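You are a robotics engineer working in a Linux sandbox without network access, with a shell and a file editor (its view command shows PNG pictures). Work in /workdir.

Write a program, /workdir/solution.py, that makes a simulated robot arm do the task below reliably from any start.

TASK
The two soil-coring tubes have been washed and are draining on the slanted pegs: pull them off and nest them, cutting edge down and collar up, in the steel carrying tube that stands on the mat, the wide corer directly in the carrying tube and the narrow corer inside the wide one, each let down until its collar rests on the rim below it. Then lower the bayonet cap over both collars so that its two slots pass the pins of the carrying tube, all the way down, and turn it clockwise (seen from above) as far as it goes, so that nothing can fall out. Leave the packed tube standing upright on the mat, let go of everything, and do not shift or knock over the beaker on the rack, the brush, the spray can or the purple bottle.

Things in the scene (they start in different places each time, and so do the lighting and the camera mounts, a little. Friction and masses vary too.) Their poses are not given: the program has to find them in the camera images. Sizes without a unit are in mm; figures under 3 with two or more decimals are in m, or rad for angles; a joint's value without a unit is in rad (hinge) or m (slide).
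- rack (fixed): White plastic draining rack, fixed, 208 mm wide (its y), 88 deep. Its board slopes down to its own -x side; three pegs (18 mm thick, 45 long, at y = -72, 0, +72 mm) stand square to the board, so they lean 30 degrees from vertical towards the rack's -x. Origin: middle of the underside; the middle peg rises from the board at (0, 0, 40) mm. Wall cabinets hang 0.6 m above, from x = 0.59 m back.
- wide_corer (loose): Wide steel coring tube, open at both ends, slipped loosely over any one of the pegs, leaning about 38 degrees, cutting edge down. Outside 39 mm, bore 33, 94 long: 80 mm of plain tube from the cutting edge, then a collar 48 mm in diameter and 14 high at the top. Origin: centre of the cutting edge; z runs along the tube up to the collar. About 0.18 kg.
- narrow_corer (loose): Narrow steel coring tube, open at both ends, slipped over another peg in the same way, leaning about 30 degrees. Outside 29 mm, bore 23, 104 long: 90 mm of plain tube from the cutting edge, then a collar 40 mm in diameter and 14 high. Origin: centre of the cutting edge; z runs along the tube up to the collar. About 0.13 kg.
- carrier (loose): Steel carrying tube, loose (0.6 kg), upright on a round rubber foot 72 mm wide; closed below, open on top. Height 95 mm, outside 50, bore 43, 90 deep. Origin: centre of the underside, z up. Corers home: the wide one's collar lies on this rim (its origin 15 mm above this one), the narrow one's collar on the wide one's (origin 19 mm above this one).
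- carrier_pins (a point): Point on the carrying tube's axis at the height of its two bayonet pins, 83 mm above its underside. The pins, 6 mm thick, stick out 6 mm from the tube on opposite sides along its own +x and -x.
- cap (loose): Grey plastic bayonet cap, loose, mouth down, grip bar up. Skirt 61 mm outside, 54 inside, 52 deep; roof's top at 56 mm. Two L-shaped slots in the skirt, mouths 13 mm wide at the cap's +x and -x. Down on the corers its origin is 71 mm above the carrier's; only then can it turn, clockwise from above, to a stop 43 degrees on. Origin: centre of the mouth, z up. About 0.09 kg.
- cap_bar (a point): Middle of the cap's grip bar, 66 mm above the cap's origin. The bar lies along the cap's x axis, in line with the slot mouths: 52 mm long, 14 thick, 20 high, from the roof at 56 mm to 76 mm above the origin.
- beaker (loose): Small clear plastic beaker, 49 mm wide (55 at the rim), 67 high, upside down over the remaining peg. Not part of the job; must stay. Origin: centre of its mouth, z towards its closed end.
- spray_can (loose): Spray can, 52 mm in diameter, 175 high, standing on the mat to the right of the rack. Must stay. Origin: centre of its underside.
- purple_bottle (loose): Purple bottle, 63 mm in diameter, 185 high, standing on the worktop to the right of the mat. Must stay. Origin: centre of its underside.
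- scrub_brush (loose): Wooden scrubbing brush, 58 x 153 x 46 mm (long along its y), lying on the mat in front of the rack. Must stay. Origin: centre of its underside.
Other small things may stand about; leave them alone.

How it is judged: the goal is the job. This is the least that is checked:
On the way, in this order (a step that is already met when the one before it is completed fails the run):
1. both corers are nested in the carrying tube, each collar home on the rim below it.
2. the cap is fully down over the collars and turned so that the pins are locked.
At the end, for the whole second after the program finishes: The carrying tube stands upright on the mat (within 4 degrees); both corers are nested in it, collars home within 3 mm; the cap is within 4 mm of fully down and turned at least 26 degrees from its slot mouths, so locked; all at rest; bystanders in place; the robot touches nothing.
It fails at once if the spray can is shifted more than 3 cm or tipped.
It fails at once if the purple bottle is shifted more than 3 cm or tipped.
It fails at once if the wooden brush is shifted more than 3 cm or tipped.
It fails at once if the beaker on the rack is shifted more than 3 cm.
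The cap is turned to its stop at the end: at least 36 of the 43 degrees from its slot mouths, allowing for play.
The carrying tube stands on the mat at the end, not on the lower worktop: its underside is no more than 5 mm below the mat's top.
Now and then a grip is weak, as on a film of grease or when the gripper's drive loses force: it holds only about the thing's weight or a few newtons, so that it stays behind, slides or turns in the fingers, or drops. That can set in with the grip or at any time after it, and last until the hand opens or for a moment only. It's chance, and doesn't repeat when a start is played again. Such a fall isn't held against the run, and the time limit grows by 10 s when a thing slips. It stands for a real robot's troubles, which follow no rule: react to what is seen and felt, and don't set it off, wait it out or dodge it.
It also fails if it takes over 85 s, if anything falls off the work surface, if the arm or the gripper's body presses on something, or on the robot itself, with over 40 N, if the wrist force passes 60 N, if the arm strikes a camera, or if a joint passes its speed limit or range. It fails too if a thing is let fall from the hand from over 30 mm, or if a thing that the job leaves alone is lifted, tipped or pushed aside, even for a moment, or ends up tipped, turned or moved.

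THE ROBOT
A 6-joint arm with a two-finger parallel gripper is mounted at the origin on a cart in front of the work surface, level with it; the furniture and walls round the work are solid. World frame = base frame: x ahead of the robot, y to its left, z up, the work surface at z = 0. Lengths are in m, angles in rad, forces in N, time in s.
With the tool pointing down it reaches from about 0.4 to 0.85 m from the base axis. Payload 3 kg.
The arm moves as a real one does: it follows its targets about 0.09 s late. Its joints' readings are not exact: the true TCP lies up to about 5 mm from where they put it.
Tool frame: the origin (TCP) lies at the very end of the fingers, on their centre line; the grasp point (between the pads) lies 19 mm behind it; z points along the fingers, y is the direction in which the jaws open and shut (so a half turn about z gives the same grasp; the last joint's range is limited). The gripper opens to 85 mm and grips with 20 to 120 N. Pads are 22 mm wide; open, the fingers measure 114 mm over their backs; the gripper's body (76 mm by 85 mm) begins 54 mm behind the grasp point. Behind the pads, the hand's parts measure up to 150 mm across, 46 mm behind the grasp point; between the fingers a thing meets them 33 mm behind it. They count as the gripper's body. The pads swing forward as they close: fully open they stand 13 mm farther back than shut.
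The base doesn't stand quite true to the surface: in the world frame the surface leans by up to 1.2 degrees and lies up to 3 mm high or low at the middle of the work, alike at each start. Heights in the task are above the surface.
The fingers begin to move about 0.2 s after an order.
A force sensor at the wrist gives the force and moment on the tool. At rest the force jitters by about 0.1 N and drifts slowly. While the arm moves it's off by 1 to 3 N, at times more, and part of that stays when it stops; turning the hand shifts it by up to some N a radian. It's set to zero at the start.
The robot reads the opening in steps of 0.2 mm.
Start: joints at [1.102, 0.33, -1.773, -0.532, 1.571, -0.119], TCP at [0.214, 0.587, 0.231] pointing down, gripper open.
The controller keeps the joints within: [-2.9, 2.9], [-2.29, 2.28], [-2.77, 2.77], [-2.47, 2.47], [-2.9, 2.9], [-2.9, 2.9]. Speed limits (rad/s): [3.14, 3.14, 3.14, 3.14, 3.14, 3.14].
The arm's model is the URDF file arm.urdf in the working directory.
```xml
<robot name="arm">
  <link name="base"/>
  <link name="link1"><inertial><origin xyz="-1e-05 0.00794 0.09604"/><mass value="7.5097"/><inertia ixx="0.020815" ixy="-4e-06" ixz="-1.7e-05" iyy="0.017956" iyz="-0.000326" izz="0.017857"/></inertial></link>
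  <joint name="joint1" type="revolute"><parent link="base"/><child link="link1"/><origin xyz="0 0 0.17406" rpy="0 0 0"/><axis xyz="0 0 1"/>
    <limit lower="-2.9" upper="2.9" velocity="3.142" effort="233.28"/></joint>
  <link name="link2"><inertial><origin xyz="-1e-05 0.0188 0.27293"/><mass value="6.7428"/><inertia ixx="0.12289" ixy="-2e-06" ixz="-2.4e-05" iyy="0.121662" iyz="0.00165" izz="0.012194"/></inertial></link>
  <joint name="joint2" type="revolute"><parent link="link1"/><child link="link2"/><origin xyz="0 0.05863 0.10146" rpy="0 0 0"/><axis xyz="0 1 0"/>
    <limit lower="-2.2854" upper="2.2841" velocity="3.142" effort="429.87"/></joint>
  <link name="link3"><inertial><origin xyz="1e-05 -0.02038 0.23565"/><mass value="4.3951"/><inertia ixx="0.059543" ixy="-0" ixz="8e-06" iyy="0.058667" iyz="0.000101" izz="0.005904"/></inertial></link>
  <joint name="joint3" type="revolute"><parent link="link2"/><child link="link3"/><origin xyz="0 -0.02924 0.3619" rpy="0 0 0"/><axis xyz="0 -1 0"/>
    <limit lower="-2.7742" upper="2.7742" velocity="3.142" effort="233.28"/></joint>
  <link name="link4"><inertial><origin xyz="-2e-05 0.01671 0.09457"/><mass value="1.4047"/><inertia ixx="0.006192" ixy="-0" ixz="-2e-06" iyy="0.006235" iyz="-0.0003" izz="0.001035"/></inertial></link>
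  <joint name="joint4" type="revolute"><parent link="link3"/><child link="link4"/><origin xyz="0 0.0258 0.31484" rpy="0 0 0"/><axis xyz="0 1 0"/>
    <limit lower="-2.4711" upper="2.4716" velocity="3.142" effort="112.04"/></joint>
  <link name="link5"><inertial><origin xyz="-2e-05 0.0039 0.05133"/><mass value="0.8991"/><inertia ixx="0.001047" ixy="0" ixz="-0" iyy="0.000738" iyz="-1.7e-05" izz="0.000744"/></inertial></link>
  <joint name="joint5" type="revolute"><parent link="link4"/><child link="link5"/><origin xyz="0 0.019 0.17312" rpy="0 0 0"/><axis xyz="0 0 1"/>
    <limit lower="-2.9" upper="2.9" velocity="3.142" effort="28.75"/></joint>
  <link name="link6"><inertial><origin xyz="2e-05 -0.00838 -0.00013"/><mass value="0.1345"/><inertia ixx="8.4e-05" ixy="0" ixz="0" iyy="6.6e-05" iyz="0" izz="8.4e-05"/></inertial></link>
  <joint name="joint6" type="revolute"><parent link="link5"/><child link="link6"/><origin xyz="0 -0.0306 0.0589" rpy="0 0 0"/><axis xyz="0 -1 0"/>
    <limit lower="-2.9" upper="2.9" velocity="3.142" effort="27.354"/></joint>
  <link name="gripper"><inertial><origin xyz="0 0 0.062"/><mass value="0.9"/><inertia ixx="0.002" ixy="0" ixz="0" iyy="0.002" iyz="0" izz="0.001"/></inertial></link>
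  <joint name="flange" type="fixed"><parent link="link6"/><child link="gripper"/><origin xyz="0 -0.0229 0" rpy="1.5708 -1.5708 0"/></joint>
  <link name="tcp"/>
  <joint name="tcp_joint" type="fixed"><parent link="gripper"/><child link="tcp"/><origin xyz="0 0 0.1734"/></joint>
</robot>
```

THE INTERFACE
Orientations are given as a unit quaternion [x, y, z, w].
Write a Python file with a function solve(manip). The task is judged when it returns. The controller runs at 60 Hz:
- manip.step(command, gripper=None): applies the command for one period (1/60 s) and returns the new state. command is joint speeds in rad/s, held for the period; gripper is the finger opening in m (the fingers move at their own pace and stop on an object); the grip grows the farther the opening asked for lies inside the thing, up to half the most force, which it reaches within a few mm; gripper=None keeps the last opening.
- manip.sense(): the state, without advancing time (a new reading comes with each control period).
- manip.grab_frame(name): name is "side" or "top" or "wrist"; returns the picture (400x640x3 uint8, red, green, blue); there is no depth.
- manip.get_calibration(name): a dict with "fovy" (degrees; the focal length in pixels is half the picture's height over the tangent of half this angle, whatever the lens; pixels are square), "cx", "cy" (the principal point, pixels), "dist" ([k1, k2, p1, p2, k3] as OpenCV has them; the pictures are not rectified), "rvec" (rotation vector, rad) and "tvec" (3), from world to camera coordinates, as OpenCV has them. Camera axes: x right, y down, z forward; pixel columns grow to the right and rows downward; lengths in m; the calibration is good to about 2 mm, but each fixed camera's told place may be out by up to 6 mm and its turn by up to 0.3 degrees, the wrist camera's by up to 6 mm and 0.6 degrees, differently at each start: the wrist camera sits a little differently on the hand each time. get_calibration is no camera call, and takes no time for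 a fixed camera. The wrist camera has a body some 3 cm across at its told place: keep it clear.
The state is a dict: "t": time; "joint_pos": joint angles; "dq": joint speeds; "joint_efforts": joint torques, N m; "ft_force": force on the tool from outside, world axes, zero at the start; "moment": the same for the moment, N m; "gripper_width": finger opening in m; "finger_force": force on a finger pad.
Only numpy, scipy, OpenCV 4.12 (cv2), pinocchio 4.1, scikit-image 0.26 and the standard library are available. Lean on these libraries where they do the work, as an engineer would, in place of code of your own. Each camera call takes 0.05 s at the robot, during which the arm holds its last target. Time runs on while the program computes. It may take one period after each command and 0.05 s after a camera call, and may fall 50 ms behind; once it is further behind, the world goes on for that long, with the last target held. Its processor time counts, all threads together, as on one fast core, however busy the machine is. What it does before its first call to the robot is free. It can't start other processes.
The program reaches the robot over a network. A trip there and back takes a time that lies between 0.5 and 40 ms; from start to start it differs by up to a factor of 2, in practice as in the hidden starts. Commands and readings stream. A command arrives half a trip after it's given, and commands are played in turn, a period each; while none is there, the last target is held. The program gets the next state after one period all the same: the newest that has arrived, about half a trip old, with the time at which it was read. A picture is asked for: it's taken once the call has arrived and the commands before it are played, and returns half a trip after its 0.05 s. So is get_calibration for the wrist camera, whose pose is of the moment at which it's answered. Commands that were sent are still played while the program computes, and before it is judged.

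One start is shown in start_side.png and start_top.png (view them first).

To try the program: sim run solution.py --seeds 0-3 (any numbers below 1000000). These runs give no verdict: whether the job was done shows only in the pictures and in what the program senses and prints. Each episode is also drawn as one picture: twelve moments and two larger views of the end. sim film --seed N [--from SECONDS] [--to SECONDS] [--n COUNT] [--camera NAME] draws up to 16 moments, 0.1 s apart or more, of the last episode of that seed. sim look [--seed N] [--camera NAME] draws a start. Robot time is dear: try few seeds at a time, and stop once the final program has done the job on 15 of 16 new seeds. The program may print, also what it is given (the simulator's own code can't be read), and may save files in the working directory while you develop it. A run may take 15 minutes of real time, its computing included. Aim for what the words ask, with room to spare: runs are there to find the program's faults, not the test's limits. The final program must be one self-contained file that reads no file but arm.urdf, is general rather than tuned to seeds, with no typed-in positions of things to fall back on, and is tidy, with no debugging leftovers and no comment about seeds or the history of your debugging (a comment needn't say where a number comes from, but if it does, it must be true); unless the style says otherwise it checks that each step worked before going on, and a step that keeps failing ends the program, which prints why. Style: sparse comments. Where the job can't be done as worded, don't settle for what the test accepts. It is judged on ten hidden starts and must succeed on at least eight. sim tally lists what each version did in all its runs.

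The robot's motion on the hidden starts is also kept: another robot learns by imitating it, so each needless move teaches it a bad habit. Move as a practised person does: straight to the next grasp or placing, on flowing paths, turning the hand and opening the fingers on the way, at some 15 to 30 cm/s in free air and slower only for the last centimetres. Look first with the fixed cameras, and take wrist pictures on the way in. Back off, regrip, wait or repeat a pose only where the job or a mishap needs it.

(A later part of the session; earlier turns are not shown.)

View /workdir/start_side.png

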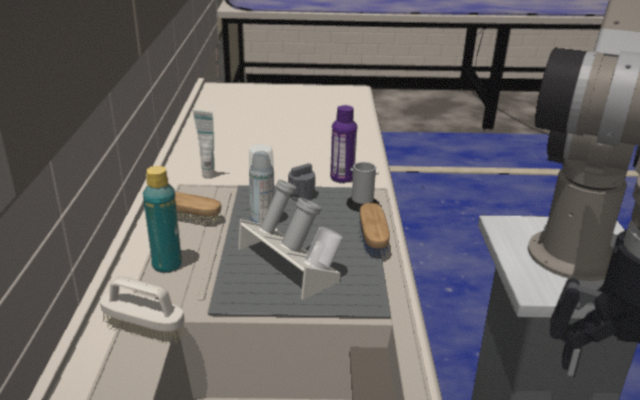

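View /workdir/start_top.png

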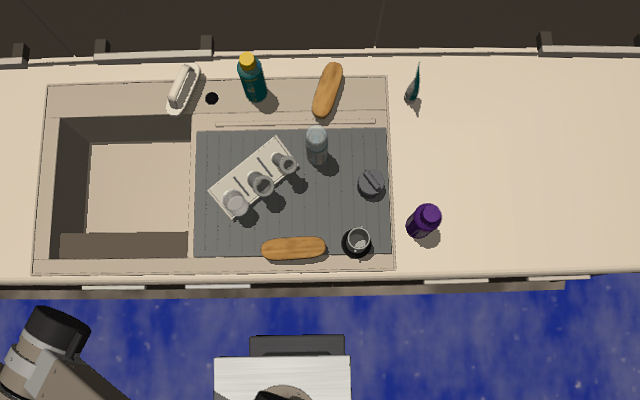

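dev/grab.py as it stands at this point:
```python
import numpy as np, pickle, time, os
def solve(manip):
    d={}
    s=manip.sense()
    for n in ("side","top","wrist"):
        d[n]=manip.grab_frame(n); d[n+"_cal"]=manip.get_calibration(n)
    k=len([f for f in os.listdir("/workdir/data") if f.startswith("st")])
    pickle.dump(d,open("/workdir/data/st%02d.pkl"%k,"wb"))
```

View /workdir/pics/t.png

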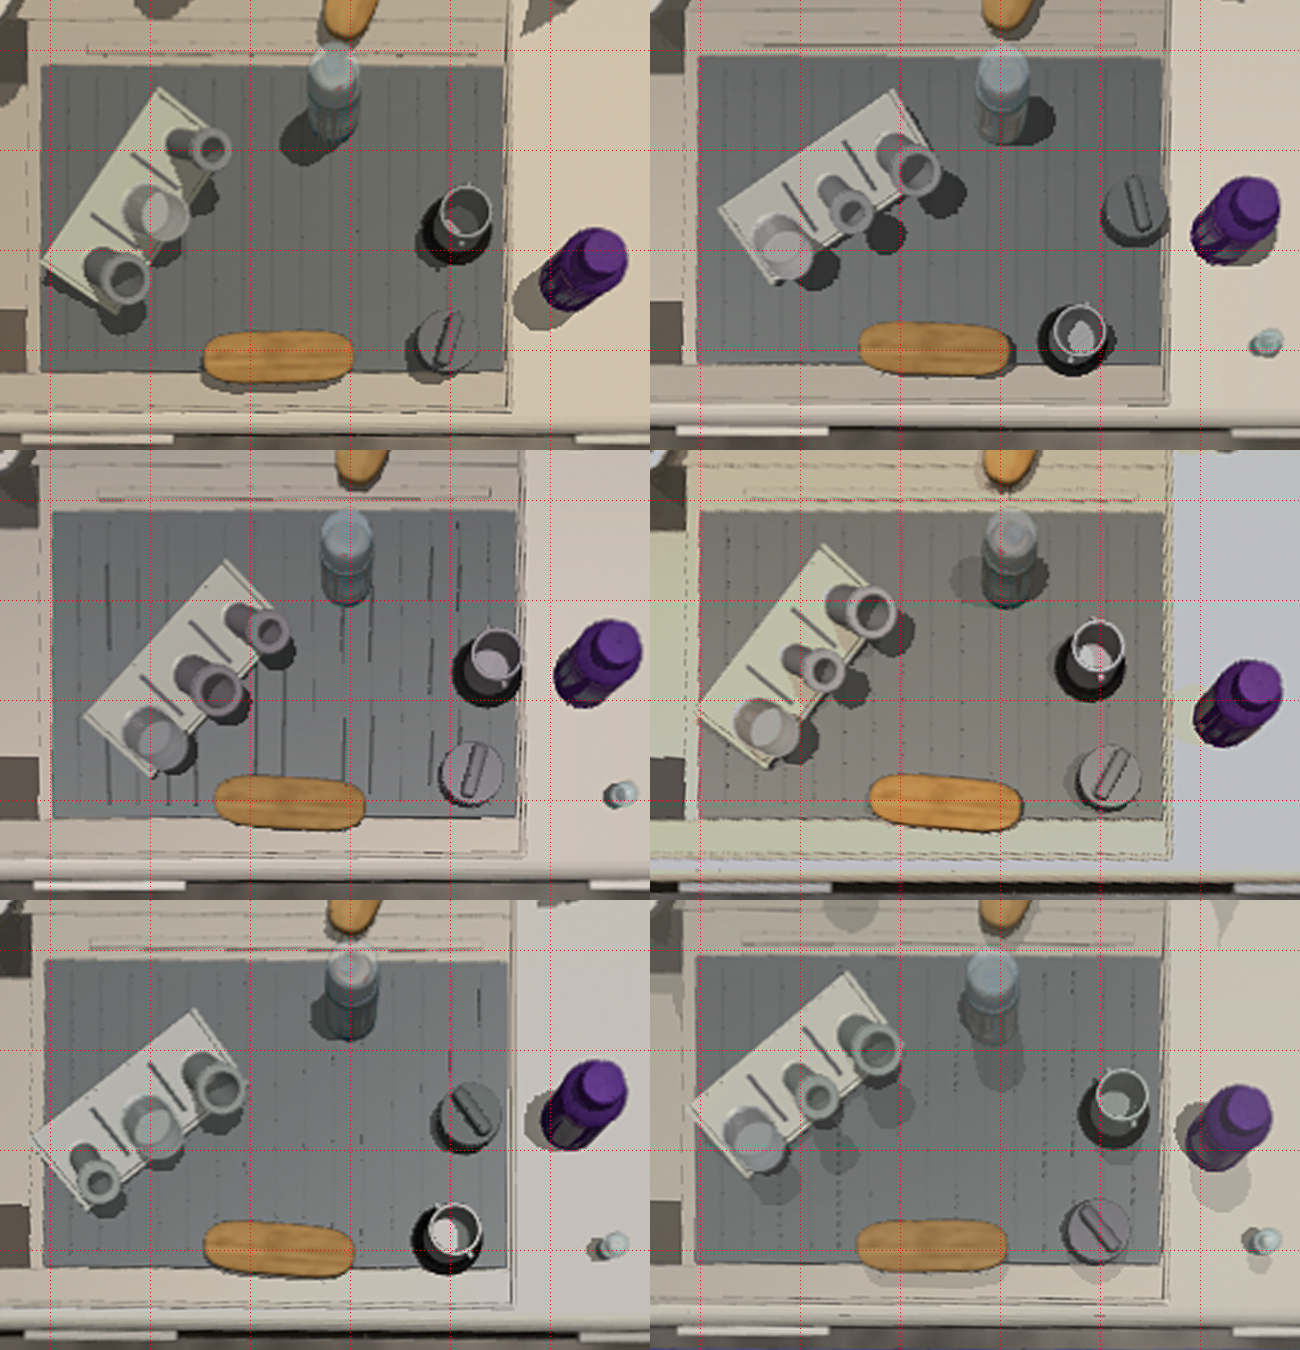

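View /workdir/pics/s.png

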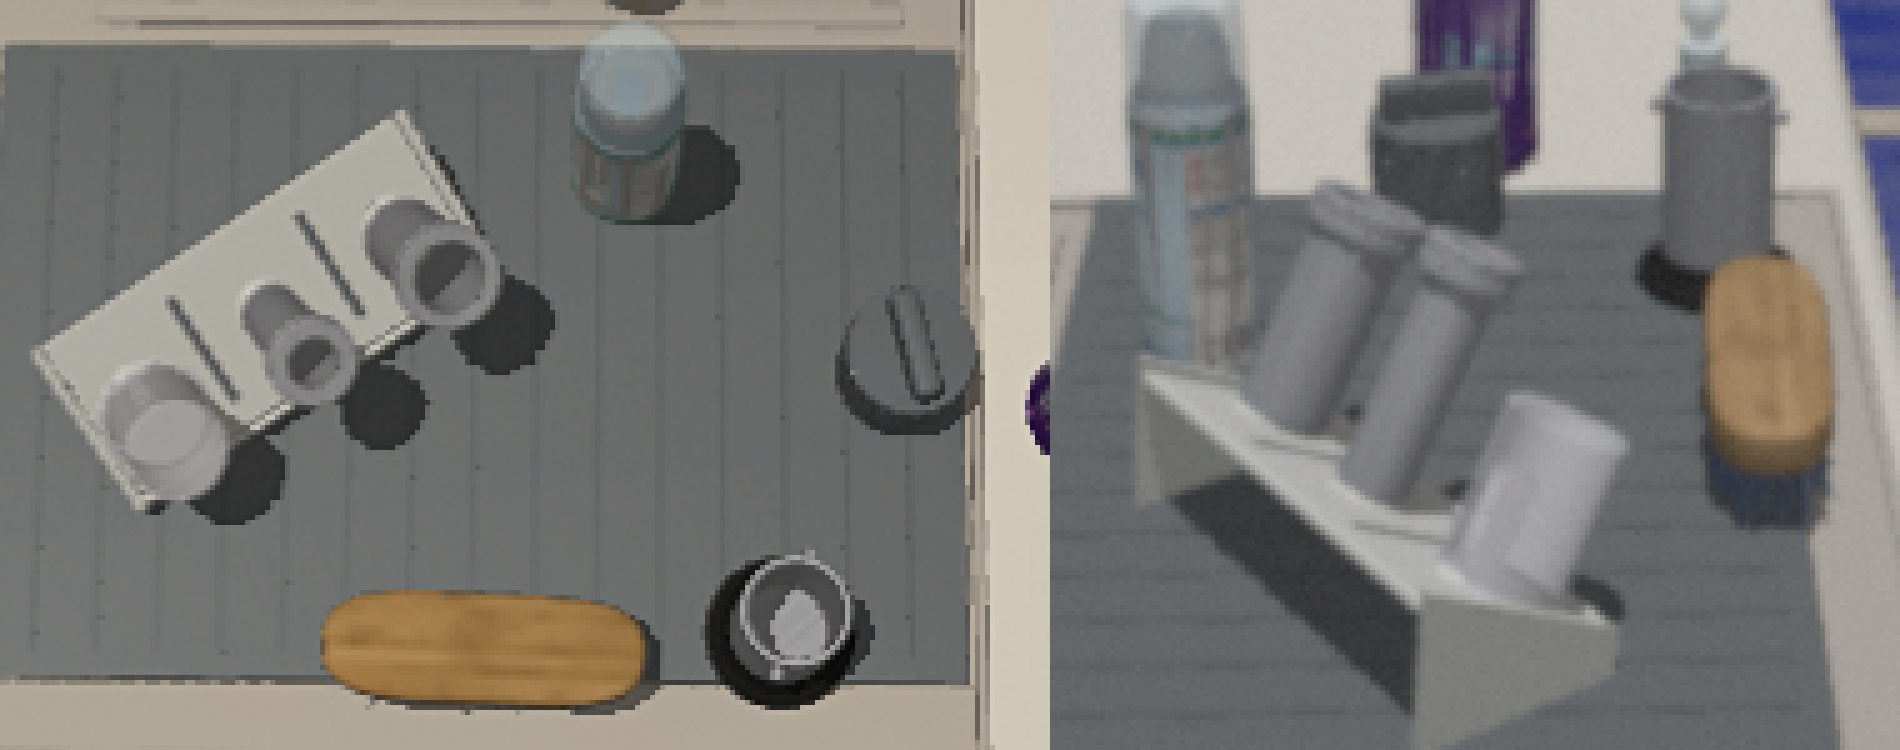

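```bash
cd /workdir; cat > dev/ik.py <<'E'
import numpy as np, pinocchio as pin
np.set_printoptions(precision=3,suppress=True,linewidth=160)
m=pin.buildModelFromUrdf("arm.urdf"); d=m.createData(); f=m.getFrameId("tcp")
def ik(p,R,q):
    q=q.copy()
    for i in range(200):
        J=pin.computeFrameJacobian(m,d,q,f,pin.LOCAL_WORLD_ALIGNED); pin.framesForwardKinematics(m,d,q); T=d.oMf[f]
        e=np.r_[p-T.translation,pin.log3(R@T.rotation.T)]
        dq=np.linalg.solve(J.T@J+1e-5*np.eye(6),J.T@e); q+=dq/max(1,np.abs(dq).max()/0.2)
    return q,np.linalg.norm(e),d.oMi[4].translation.copy(),d.oMi[3].translation.copy()
for psi in (28,45,60):
  for peg in (-1,1):
    c,s=np.cos(np.radians(psi)),np.sin(np.radians(psi)); X=np.array([c,s,0]);Y=np.array([-s,c,0]);Z=np.array([0,0,1.])
    for sg in (-1,1):
     for pull,lean in ((0,38),(0.055,32)):
      a=Z*np.cos(np.radians(lean))-X*np.sin(np.radians(lean))
      p=np.array([0.535,0.11,0.04])+peg*0.072*Y+a*(0.072+pull)
      x=sg*Y; R=np.c_[x,np.cross(-a,x),-a]
      print(psi,peg,sg,pull,*ik(p,R,np.array([0.2,0.2,-2.2,-0.8,1.57,sg*-1.5])))
for p in ([0.41,-0.18,0.09],[0.41,-0.18,0.2],[0.53,-0.2,0.2]):
  for yaw in (-90,0,90):
    x=np.array([np.cos(np.radians(yaw)),np.sin(np.radians(yaw)),0]);R=np.c_[x,np.cross(-Z,x),-Z]
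    print(p,yaw,*ik(np.array(p),R,np.array([0.2,0.2,-2.2,-0.8,1.57,0])))
E
python dev/ik.py
```

```text
28 -1 -1 0 [-0.281  1.052 -2.464 -2.456  2.013  0.919] 5.510078386429157e-16 [ 0.207 -0.002  0.162] [ 0.31  -0.059  0.455]
28 -1 -1 0.055 [-0.287  0.676 -2.592 -2.117  1.951  0.877] 4.171293260963689e-16 [0.195 0.    0.246] [ 0.225 -0.036  0.558]
28 -1 1 0 [-0.281  1.052 -2.464 -2.456  2.013 -2.223] 4.403844607909225e-16 [ 0.207 -0.002  0.162] [ 0.31  -0.059  0.455]
28 -1 1 0.055 [-0.287  0.676 -2.592 -2.117  1.951 -2.265] 1.9402309643662497e-16 [0.195 0.    0.246] [ 0.225 -0.036  0.558]
28 1 -1 0 [ 0.038  1.241 -2.55  -2.833  1.842  1.207] 1.4685951023394912e-16 [0.15  0.061 0.142] [0.341 0.042 0.393]
28 1 -1 0.055 [ 0.034  0.874 -2.734 -2.549  1.806  1.177] 3.2820689839520037e-16 [0.134 0.06  0.227] [0.276 0.039 0.508]
28 1 1 0 [ 0.038  1.241 -2.55  -2.833  1.842 -1.935] 9.015269539037178e-17 [0.15  0.061 0.142] [0.341 0.042 0.393]
28 1 1 0.055 [ 0.034  0.874 -2.734 -2.549  1.806 -1.964] 1.047140085649893e-16 [0.134 0.06  0.227] [0.276 0.039 0.508]
45 -1 -1 0 [-0.316  0.863 -2.401 -2.033  2.152  0.572] 4.907773426951114e-16 [ 0.242 -0.021  0.198] [ 0.271 -0.058  0.511]
45 -1 -1 0.055 [-0.323  0.524 -2.463 -1.687  2.065  0.531] 1.8033014721778455e-16 [ 0.235 -0.021  0.278] [ 0.181 -0.03   0.589]
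45 -1 1 0 [-0.316  0.863 -2.401 -2.033  2.152 -2.57 ] 4.258240777283458e-16 [ 0.242 -0.021  0.198] [ 0.271 -0.058  0.511]
45 -1 1 0.055 [-0.323  0.524 -2.463 -1.687  2.065 -2.61 ] 9.225409508278438e-17 [ 0.235 -0.021  0.278] [ 0.181 -0.03   0.589]
45 1 -1 0 [-0.124  1.144 -2.65  -2.671  2.078  0.78 ] 2.837634608161422e-16 [0.144 0.038 0.175] [ 0.331 -0.011  0.425]
45 1 -1 0.055 [-0.132  0.684 -2.784 -2.26   2.005  0.735] 4.803408282238806e-16 [0.134 0.038 0.258] [ 0.231 -0.001  0.556]
45 1 1 0 [-0.124  1.144 -2.65  -2.671  2.078 -2.362] 1.6986796322456476e-16 [0.144 0.038 0.175] [ 0.331 -0.011  0.425]
45 1 1 0.055 [-0.132  0.684 -2.784 -2.26   2.005 -2.407] 3.6934832020163475e-16 [0.134 0.038 0.258] [ 0.231 -0.001  0.556]
60 -1 -1 0 [-0.313  0.71  -2.297 -1.598  2.217  0.265] 4.872112557208282e-16 [ 0.282 -0.033  0.238] [ 0.233 -0.045  0.55 ]
60 -1 -1 0.055 [-0.319  0.445 -2.306 -1.306  2.116  0.239] 3.672246223089479e-16 [ 0.279 -0.034  0.311] [ 0.157 -0.021  0.602]
60 -1 1 0 [-0.313  0.71  -2.297 -1.598  2.217 -2.876] 1.9090743455862776e-16 [ 0.282 -0.033  0.238] [ 0.233 -0.045  0.55 ]
60 -1 1 0.055 [-0.319  0.445 -2.306 -1.306  2.116 -2.902] 4.2510602066565276e-16 [ 0.279 -0.034  0.311] [ 0.157 -0.021  0.602]
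60 1 -1 0 [-0.231  0.854 -2.698 -2.203  2.201  0.365] 4.1402367906325854e-16 [0.156 0.02  0.225] [ 0.272 -0.034  0.513]
60 1 -1 0.055 [-0.24   0.357 -2.731 -1.69   2.105  0.331] 3.3468312176692e-16 [0.152 0.02  0.3  ] [ 0.13  -0.002  0.615]
60 1 1 0 [-0.231  0.854 -2.698 -2.203  2.201 -2.777] 3.539227160288799e-16 [0.156 0.02  0.225] [ 0.272 -0.034  0.513]
60 1 1 0.055 [-0.24   0.357 -2.731 -1.69   2.105 -2.811] 4.927710700866539e-16 [0.152 0.02  0.3  ] [ 0.13  -0.002  0.615]
[0.41, -0.18, 0.09] -90 [-0.58   0.33  -2.514 -1.273  1.571  0.991] 2.92933327675596e-16 [ 0.206 -0.069  0.317] [ 0.114 -0.04   0.618]
[0.41, -0.18, 0.09] 0 [-0.58   0.33  -2.514 -1.273  1.571 -0.58 ] 1.0589434368557379e-16 [ 0.206 -0.069  0.317] [ 0.114 -0.04   0.618]
[0.41, -0.18, 0.09] 90 [-0.58   0.33  -2.514 -1.273  1.571 -2.151] 1.4589820512110432e-16 [ 0.206 -0.069  0.317] [ 0.114 -0.04   0.618]
[0.41, -0.18, 0.2] -90 [-0.58  -0.07  -2.369 -0.729  1.571  0.991] 1.0201396969374501e-16 [ 0.206 -0.069  0.427] [-0.005  0.038  0.637]
[0.41, -0.18, 0.2] 0 [-0.58  -0.07  -2.369 -0.729  1.571 -0.58 ] 1.5851265188965428e-16 [ 0.206 -0.069  0.427] [-0.005  0.038  0.637]
[0.41, -0.18, 0.2] 90 [-0.58  -0.07  -2.369 -0.729  1.571 -2.151] 2.5028185452482156e-16 [ 0.206 -0.069  0.427] [-0.005  0.038  0.637]
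[0.53, -0.2, 0.2] -90 [-0.492  0.241 -2.018 -0.688  1.571  1.079] 1.8522417745212205e-16 [ 0.317 -0.107  0.427] [ 0.09  -0.015  0.627]
[0.53, -0.2, 0.2] 0 [-0.492  0.241 -2.018 -0.688  1.571 -0.492] 2.7770524457382046e-16 [ 0.317 -0.107  0.427] [ 0.09  -0.015  0.627]
[0.53, -0.2, 0.2] 90 [-0.492  0.241 -2.018 -0.688  1.571 -2.063] 3.0881695405141997e-16 [ 0.317 -0.107  0.427] [ 0.09  -0.015  0.627]
```

```bash
cd /workdir; cat > dev/vis.py <<'E'
import itertools
from dataclasses import dataclass

import cv2
import numpy as np
import pinocchio as pin
from scipy.interpolate import BSpline, CubicSpline

cv2.setNumThreads(1)

MM = 1e-3
DEG = np.pi / 180
X, Y, Z = np.eye(3)


class Failure(Exception):
    """A step could not be done; the message says why."""


# ---------------------------------------------------------------- geometry

def unit(v):
    return v / np.linalg.norm(v, axis=-1, keepdims=True)


def pose(p=(0, 0, 0), rotvec=(0, 0, 0)):
    return pin.SE3(pin.exp3(np.array(rotvec, float)), np.array(p, float)).homogeneous


def frame(p, z, x_hint):
    z = unit(z)
    x = unit(x_hint - z * (x_hint @ z))
    return pin.SE3(np.c_[x, np.cross(z, x), z], np.array(p, float)).homogeneous


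def apply(T, points):
    return points @ T[:3, :3].T + T[:3, 3]


def angle(a, b):
    return np.arccos(np.clip(unit(a) @ unit(b), -1, 1))


inv = np.linalg.inv


# ---------------------------------------------------------------- shapes

@dataclass
class Shape:
    """Coaxial cylinders (radius, z0, z1), circles (radius, z) and straight edges, in mm."""
    cylinders: tuple = ()
    circles: tuple = ()
    lines: tuple = ()

    def hides(self, points, eye):
        """Which of the points lie behind a cylinder, seen from the eye (body frame)."""
        hidden = np.zeros(len(points), bool)
        ray = eye - points + 1e-9
        a = (ray[:, :2] ** 2).sum(1)
        b = (ray[:, :2] * points[:, :2]).sum(1) / a
        for r, z0, z1 in np.reshape(self.cylinders, (-1, 3)) * MM:
            square = b * b - ((points[:, :2] ** 2).sum(1) - (r - 0.2 * MM) ** 2) / a
            half = np.sqrt(np.maximum(square, 0))
            ends = (np.array([[z0 + 0.2 * MM], [z1 - 0.2 * MM]]) - points[:, 2]) / ray[:, 2]
            enter = np.maximum(np.maximum(-b - half, ends.min(0)), 0)
            hidden |= enter < np.minimum(np.minimum(half - b, ends.max(0)), 1)
        return hidden

    def edges(self, eye, step):
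        """Points and tangents of the edges that are seen from the eye (body frame)."""
        points, tangents = [], []
        for r, z in np.reshape(self.circles, (-1, 2)) * MM:
            t = np.arange(0, 2 * np.pi, step / r)
            points.append(np.c_[r * np.cos(t), r * np.sin(t), np.full_like(t, z)])
            tangents.append(np.c_[-np.sin(t), np.cos(t), 0 * t])
        lines = list(np.reshape(self.lines, (-1, 2, 3)) * MM)
        for r, z0, z1 in np.reshape(self.cylinders, (-1, 3)) * MM:
            if np.hypot(*eye[:2]) > 1.2 * r:
                for side in (-1, 1):
                    t = np.arctan2(eye[1], eye[0]) + side * np.arccos(r / np.hypot(*eye[:2]))
                    lines.append(np.array([[r * np.cos(t), r * np.sin(t), z] for z in (z0, z1)]))
        for a, b in lines:
            seen = np.linalg.norm(np.cross(b - a, unit(eye - a)))
            n = max(1, int(seen / step))
            points.append(a + np.outer((np.arange(n) + 0.5) / n, b - a))
            tangents.append(np.tile(unit(b - a), (n, 1)))
        points, tangents = np.vstack(points), np.vstack(tangents)
        seen = ~self.hides(points, eye)
        return points[seen], tangents[seen]


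def outline(*corners):
    return tuple(zip(corners, corners[1:] + corners[:1]))


def corer_shape(tube, bore, collar, length):
    return Shape(((tube, 0, length - 14), (collar, length - 14, length)),
                 ((tube, 0), (collar, length - 14), (collar, length), (bore, length)))


def on_board(x, y):
    return x, y, 40 + x * np.tan(30 * DEG)


WIDE = corer_shape(19.5, 16.5, 24, 94)
NARROW = corer_shape(14.5, 11.5, 20, 104)
BEAKER = Shape(((25, 0, 67),), ((24.5, 67), (27.5, 0)))
CARRIER = Shape(((36, 0, 5), (25, 5, 95)), ((36, 5), (25, 5), (25, 95), (21.5, 95)))
CAP = Shape(((30.5, 0, 56),), ((30.5, 0), (30.5, 56)),
            outline((26, 7, 76), (26, -7, 76), (-26, -7, 76), (-26, 7, 76)))
RACK = Shape(lines=outline(on_board(44, 104), on_board(44, -104), on_board(-44, -104), on_board(-44, 104)))


# ---------------------------------------------------------------- vision

class View:
    """An undistorted picture and the pose of the camera that took it."""

    def __init__(self, picture, calibration, camera=None):
        h, w = picture.shape[:2]
        self.f = h / 2 / np.tan(calibration["fovy"] * DEG / 2)
        self.centre = np.array([calibration["cx"], calibration["cy"]])
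        K = np.array([[self.f, 0, self.centre[0]], [0, self.f, self.centre[1]], [0, 0, 1]])
        maps = cv2.initUndistortRectifyMap(K, np.array(calibration["dist"]), None, K, (w, h), cv2.CV_32FC1)
        self.colour = cv2.remap(picture.astype(np.float32), *maps, cv2.INTER_LINEAR, borderMode=cv2.BORDER_REPLICATE)
        self.smooth = cv2.GaussianBlur(self.colour, (0, 0), 0.7)
        self.camera = inv(pose(calibration["tvec"], calibration["rvec"])) if camera is None else camera
        grey = cv2.cvtColor(self.smooth, cv2.COLOR_RGB2GRAY)
        gx, gy = cv2.Sobel(grey, -1, 1, 0, scale=1 / 8), cv2.Sobel(grey, -1, 0, 1, scale=1 / 8)
        norm = gx * gx + gy * gy + 2.0 ** 2
        self.direction = (gx * gx - gy * gy) / norm, 2 * gx * gy / norm

    def project(self, points):
        p = apply(inv(self.camera), points)
        return self.f * p[..., :2] / p[..., 2:] + self.centre

    def edges(self, shape, T, others=(), pixels=3):
        """Body points, pixels and image normals of the shape's visible edges."""
        eye = apply(inv(T), self.camera[:3, 3])
        body, tangents = shape.edges(eye, pixels * np.linalg.norm(eye) / self.f)
        world = apply(T, body)
        uv = self.project(world)
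        along = unit(self.project(apply(T, body + 1e-4 * tangents)) - uv)
        keep = ((uv > 4) & (uv < np.array(self.colour.shape[1::-1]) - 5)).all(1)
        for other, where in others:
            keep &= ~other.hides(apply(inv(where), world), apply(inv(where), self.camera[:3, 3]))
        return body[keep], uv[keep], np.c_[-along[:, 1], along[:, 0]][keep]

    def match(self, uv, normals):
        """How well edges at these pixels (last axes: point, coordinate) show: -1 to 1."""
        flat = uv.reshape(-1, *uv.shape[-2:]).astype(np.float32)
        c, s = (cv2.remap(d, flat, None, cv2.INTER_LINEAR) for d in self.direction)
        nx, ny = normals.T
        return ((c @ (nx * nx - ny * ny) + s @ (2 * nx * ny)) / len(normals)).reshape(uv.shape[:-2])

    def search(self, shape, T, shifts, others=(), pixels=3):
        """Match of the shape for each of the world shifts."""
        body, uv, normals = self.edges(shape, T, others, pixels)
        if len(body) < 8:
            return np.zeros(len(shifts))
        world = apply(T, body)
        slopes = np.array([(self.project(world + MM * a) - uv).ravel() / MM for a in (X, Y, Z)])
        return self.match((shifts @ slopes).reshape(len(shifts), -1, 2) + uv, normals)

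    def offsets(self, uv, normals, reach):
        """Distance along each normal to the clearest edge nearby, and a weight for it."""
        steps = np.arange(-reach - 1, reach + 1.1, 0.5)
        grid = (uv[:, None] + steps[:, None] * normals[:, None]).astype(np.float32)
        profile = cv2.remap(self.smooth, grid, None, cv2.INTER_LINEAR, borderMode=cv2.BORDER_REPLICATE)
        slope = np.linalg.norm(profile[:, 2:] - profile[:, :-2], axis=2) / np.sqrt(3)
        before, here, after, steps = slope[:, :-2], slope[:, 1:-1], slope[:, 2:], steps[2:-2]
        clarity = here ** 2 / (here ** 2 + 3.0 ** 2) * ((here >= before) & (here > after))
        best = np.arange(len(uv)), np.argmax(clarity * np.exp(-(steps / reach) ** 2), axis=1)
        bend = np.minimum(before + after - 2 * here, -1e-6)[best]
        return steps[best[1]] + 0.25 * np.clip((before - after)[best] / bend, -1, 1), clarity[best]


def grid(reach, step, a=X, b=Y):
    r = np.arange(-reach, reach + step / 2, step)
    return (r[:, None, None] * a + r[None, :, None] * b).reshape(-1, 3)


def shifted(T, shift):
    return pose(shift) @ T


def refine(views, shape, T, spread, others=(), reaches=(5, 4, 3, 2, 2), prior=None, pixels=3):
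    """Fit the pose to the edges. spread: the prior's sigmas along and about the body's axes."""
    prior = T if prior is None else prior
    stiffness = 1 / np.maximum(spread, 1e-6) ** 2
    for reach in reaches:
        rows, errors, weights = [], [], []
        for view in views:
            body, uv, normals = view.edges(shape, T, others, pixels)
            if len(body) < 8:
                return T, 0.0
            offset, clarity = view.offsets(uv, normals, reach)
            slopes = np.stack([((view.project(apply(T, body + 1e-5 * a)) - uv) * normals).sum(1) / 1e-5
                               for a in (X, Y, Z)], 1)
            rows.append(np.c_[slopes, np.cross(body, slopes)])
            errors.append(offset)
            weights.append(clarity)
        J, e, clarity = np.vstack(rows), np.concatenate(errors), np.concatenate(weights)
        back, twist = pin.log6(inv(T) @ prior).vector, np.zeros(6)
        for scale in (0.6, 0.3, 0.2):
            w = clarity / (1 + ((e - J @ twist) / (scale * reach)) ** 2) ** 2
            twist = np.linalg.solve(J.T * w @ J + np.diag(stiffness), J.T * w @ e + stiffness * back)
        T = T @ pin.exp6(twist).homogeneous
    return T, float(np.mean((np.abs(e - J @ twist) < 0.8) & (clarity > 0.2)))
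E
cat > dev/util.py <<'E'
import pickle, cv2, numpy as np
np.set_printoptions(precision=4,suppress=True,linewidth=170)
def load(i): return pickle.load(open("/workdir/data/st%02d.pkl"%i,"rb"))
def draw(v,items,k=3,box=None,gain=1.0):
    x0,y0,x1,y1=box or (0,0,640,400)
    im=cv2.resize(np.clip(v.colour[y0:y1,x0:x1]*gain,0,255).astype(np.uint8),None,fx=k,fy=k,interpolation=cv2.INTER_CUBIC)
    for it,c in zip(items,[(255,0,0),(0,255,0),(0,200,255),(255,255,0),(255,0,255),(255,128,0)]*4):
        for u in v.edges(*it)[1]:
            cv2.circle(im,tuple(np.round(((u-(x0,y0)+0.5)*k-0.5)*16).astype(int).tolist()),14,c,-1,cv2.LINE_AA,4)
    return im
def sheet(ims,n,name="t"):
    ims=list(ims)
    while len(ims)%n: ims.append(ims[0]*0)
    cv2.imwrite("/workdir/pics/%s.png"%name,np.vstack([np.hstack(ims[i:i+n]) for i in range(0,len(ims),n)])[...,::-1])
E
cat > dev/coarse.py <<'E'
from vis import *
from util import *
import time
CELL=2*MM
def plan_view(view,z):
    x,y=np.meshgrid(np.arange(0.3,0.8,CELL),np.arange(-0.45,0.45,CELL),indexing="ij")
    P=np.stack([x,y,np.full_like(x,z)],-1)
    return cv2.remap(view.colour,view.project(P).astype(np.float32),None,cv2.INTER_LINEAR),P
def largest(mask):
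    n,labels,stats,_=cv2.connectedComponentsWithStats(mask.astype(np.uint8))
    return labels==1+np.argmax(stats[1:,cv2.CC_STAT_AREA])
ims=[]
for i in range(14):
    D=load(i); top=View(D["top"],D["top_cal"])
    im,P=plan_view(top,0)
    g=im.mean(2); 
    th=cv2.threshold(g.astype(np.uint8),0,255,cv2.THRESH_OTSU)[0]
    print(i,th,im[110,200],im[110,60],im[175,330],im[130,295], im[30,200])
    ims.append(np.hstack([im.astype(np.uint8),np.dstack([(g<th)*255]*3).astype(np.uint8)]))
sheet(ims[:12],2)
E
cd dev; python coarse.py
```

View /workdir/pics/t.png

```text
0 132.0 [94.584  93.5986 90.0547] [84.8401 65.3792 89.5906] [100.5374 100.7202  96.49  ] [178.6943 178.1419 153.8328] [182.5351 168.4155 148.2955]
1 133.0 [107.3496 109.     107.3936] [52.7967 28.7979 67.6218] [120.2708 119.0188 114.3447] [174.5462 172.659  163.2204] [176.9379 166.3305 152.0587]
2 139.0 [112.9766 114.2266 111.9766] [61.2122 36.027  69.1829] [112.1006 114.0771 111.9268] [177.0974 173.2131 162.864 ] [194.2283 182.9547 164.1562]
3 136.0 [114.9902 116.9902 116.9902] [33.4655 16.1372 49.1487] [175.3925 165.7776 153.9339] [110.8447 111.6255 113.9364] [193.7065 182.705  170.9112]
4 137.0 [120.2969 120.     116.1094] [32.8623 24.2549 42.7065] [143.1123 141.7326 128.8631] [106.5984 104.7995 103.2949] [183.0914 181.3402 176.0762]
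5 139.0 [117.     120.625  118.6562] [42.2197 35.2213 53.9391] [122.6067 123.1554 116.9156] [186.7375 185.5188 184.7375] [187.0763 185.6438 177.1436]
6 129.0 [113.8926 116.     117.3711] [52.0122 45.4406 59.1329] [131.1093 130.3003 129.3816] [167.5791 162.5492 162.0192] [166.6937 162.0175 161.6197]
7 123.0 [102.875  105.4648 105.3984] [19.1147  5.7981 32.5325] [ 98.8924 100.1972  99.4809] [175.5885 171.5389 170.1707] [175.7332 165.4393 152.1375]
8 141.0 [125.     127.7812 125.    ] [58.0507 28.5745 83.8262] [123.9912 125.4961 123.5039] [175.5402 169.8486 162.123 ] [189.0966 183.2195 165.2297]
9 141.0 [128.9023 124.9023 117.6836] [67.5254 32.5752 90.1309] [162.8964 159.542  141.0577] [188.9819 190.4507 165.7521] [189.6031 190.6159 171.5278]
10 140.0 [112.5586 112.6699 111.5586] [71.1885 44.3984 94.0264] [107.787  106.6024 104.9309] [208.3048 190.6137 185.0737] [198.0001 183.9745 167.7482]
11 129.0 [95.8418 97.3867 97.8281] [57.7953 50.1525 66.4627] [140.625  135.6152 129.9082] [ 98.1257 100.119  100.1492] [104.428   98.9755  91.3335]
12 138.0 [117.     118.9746 119.4805] [64.0884 61.1745 63.1066] [105.3927 109.7683 109.5298] [180.1552 179.0152 172.9702] [196.8056 191.4679 177.0298]
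13 138.0 [112.6562 116.     115.5781] [75.3703 54.9948 98.1119] [109.2339 110.4722 108.9859] [109.0714 108.0714 107.7853] [191.3428 184.0927 170.1631]
```

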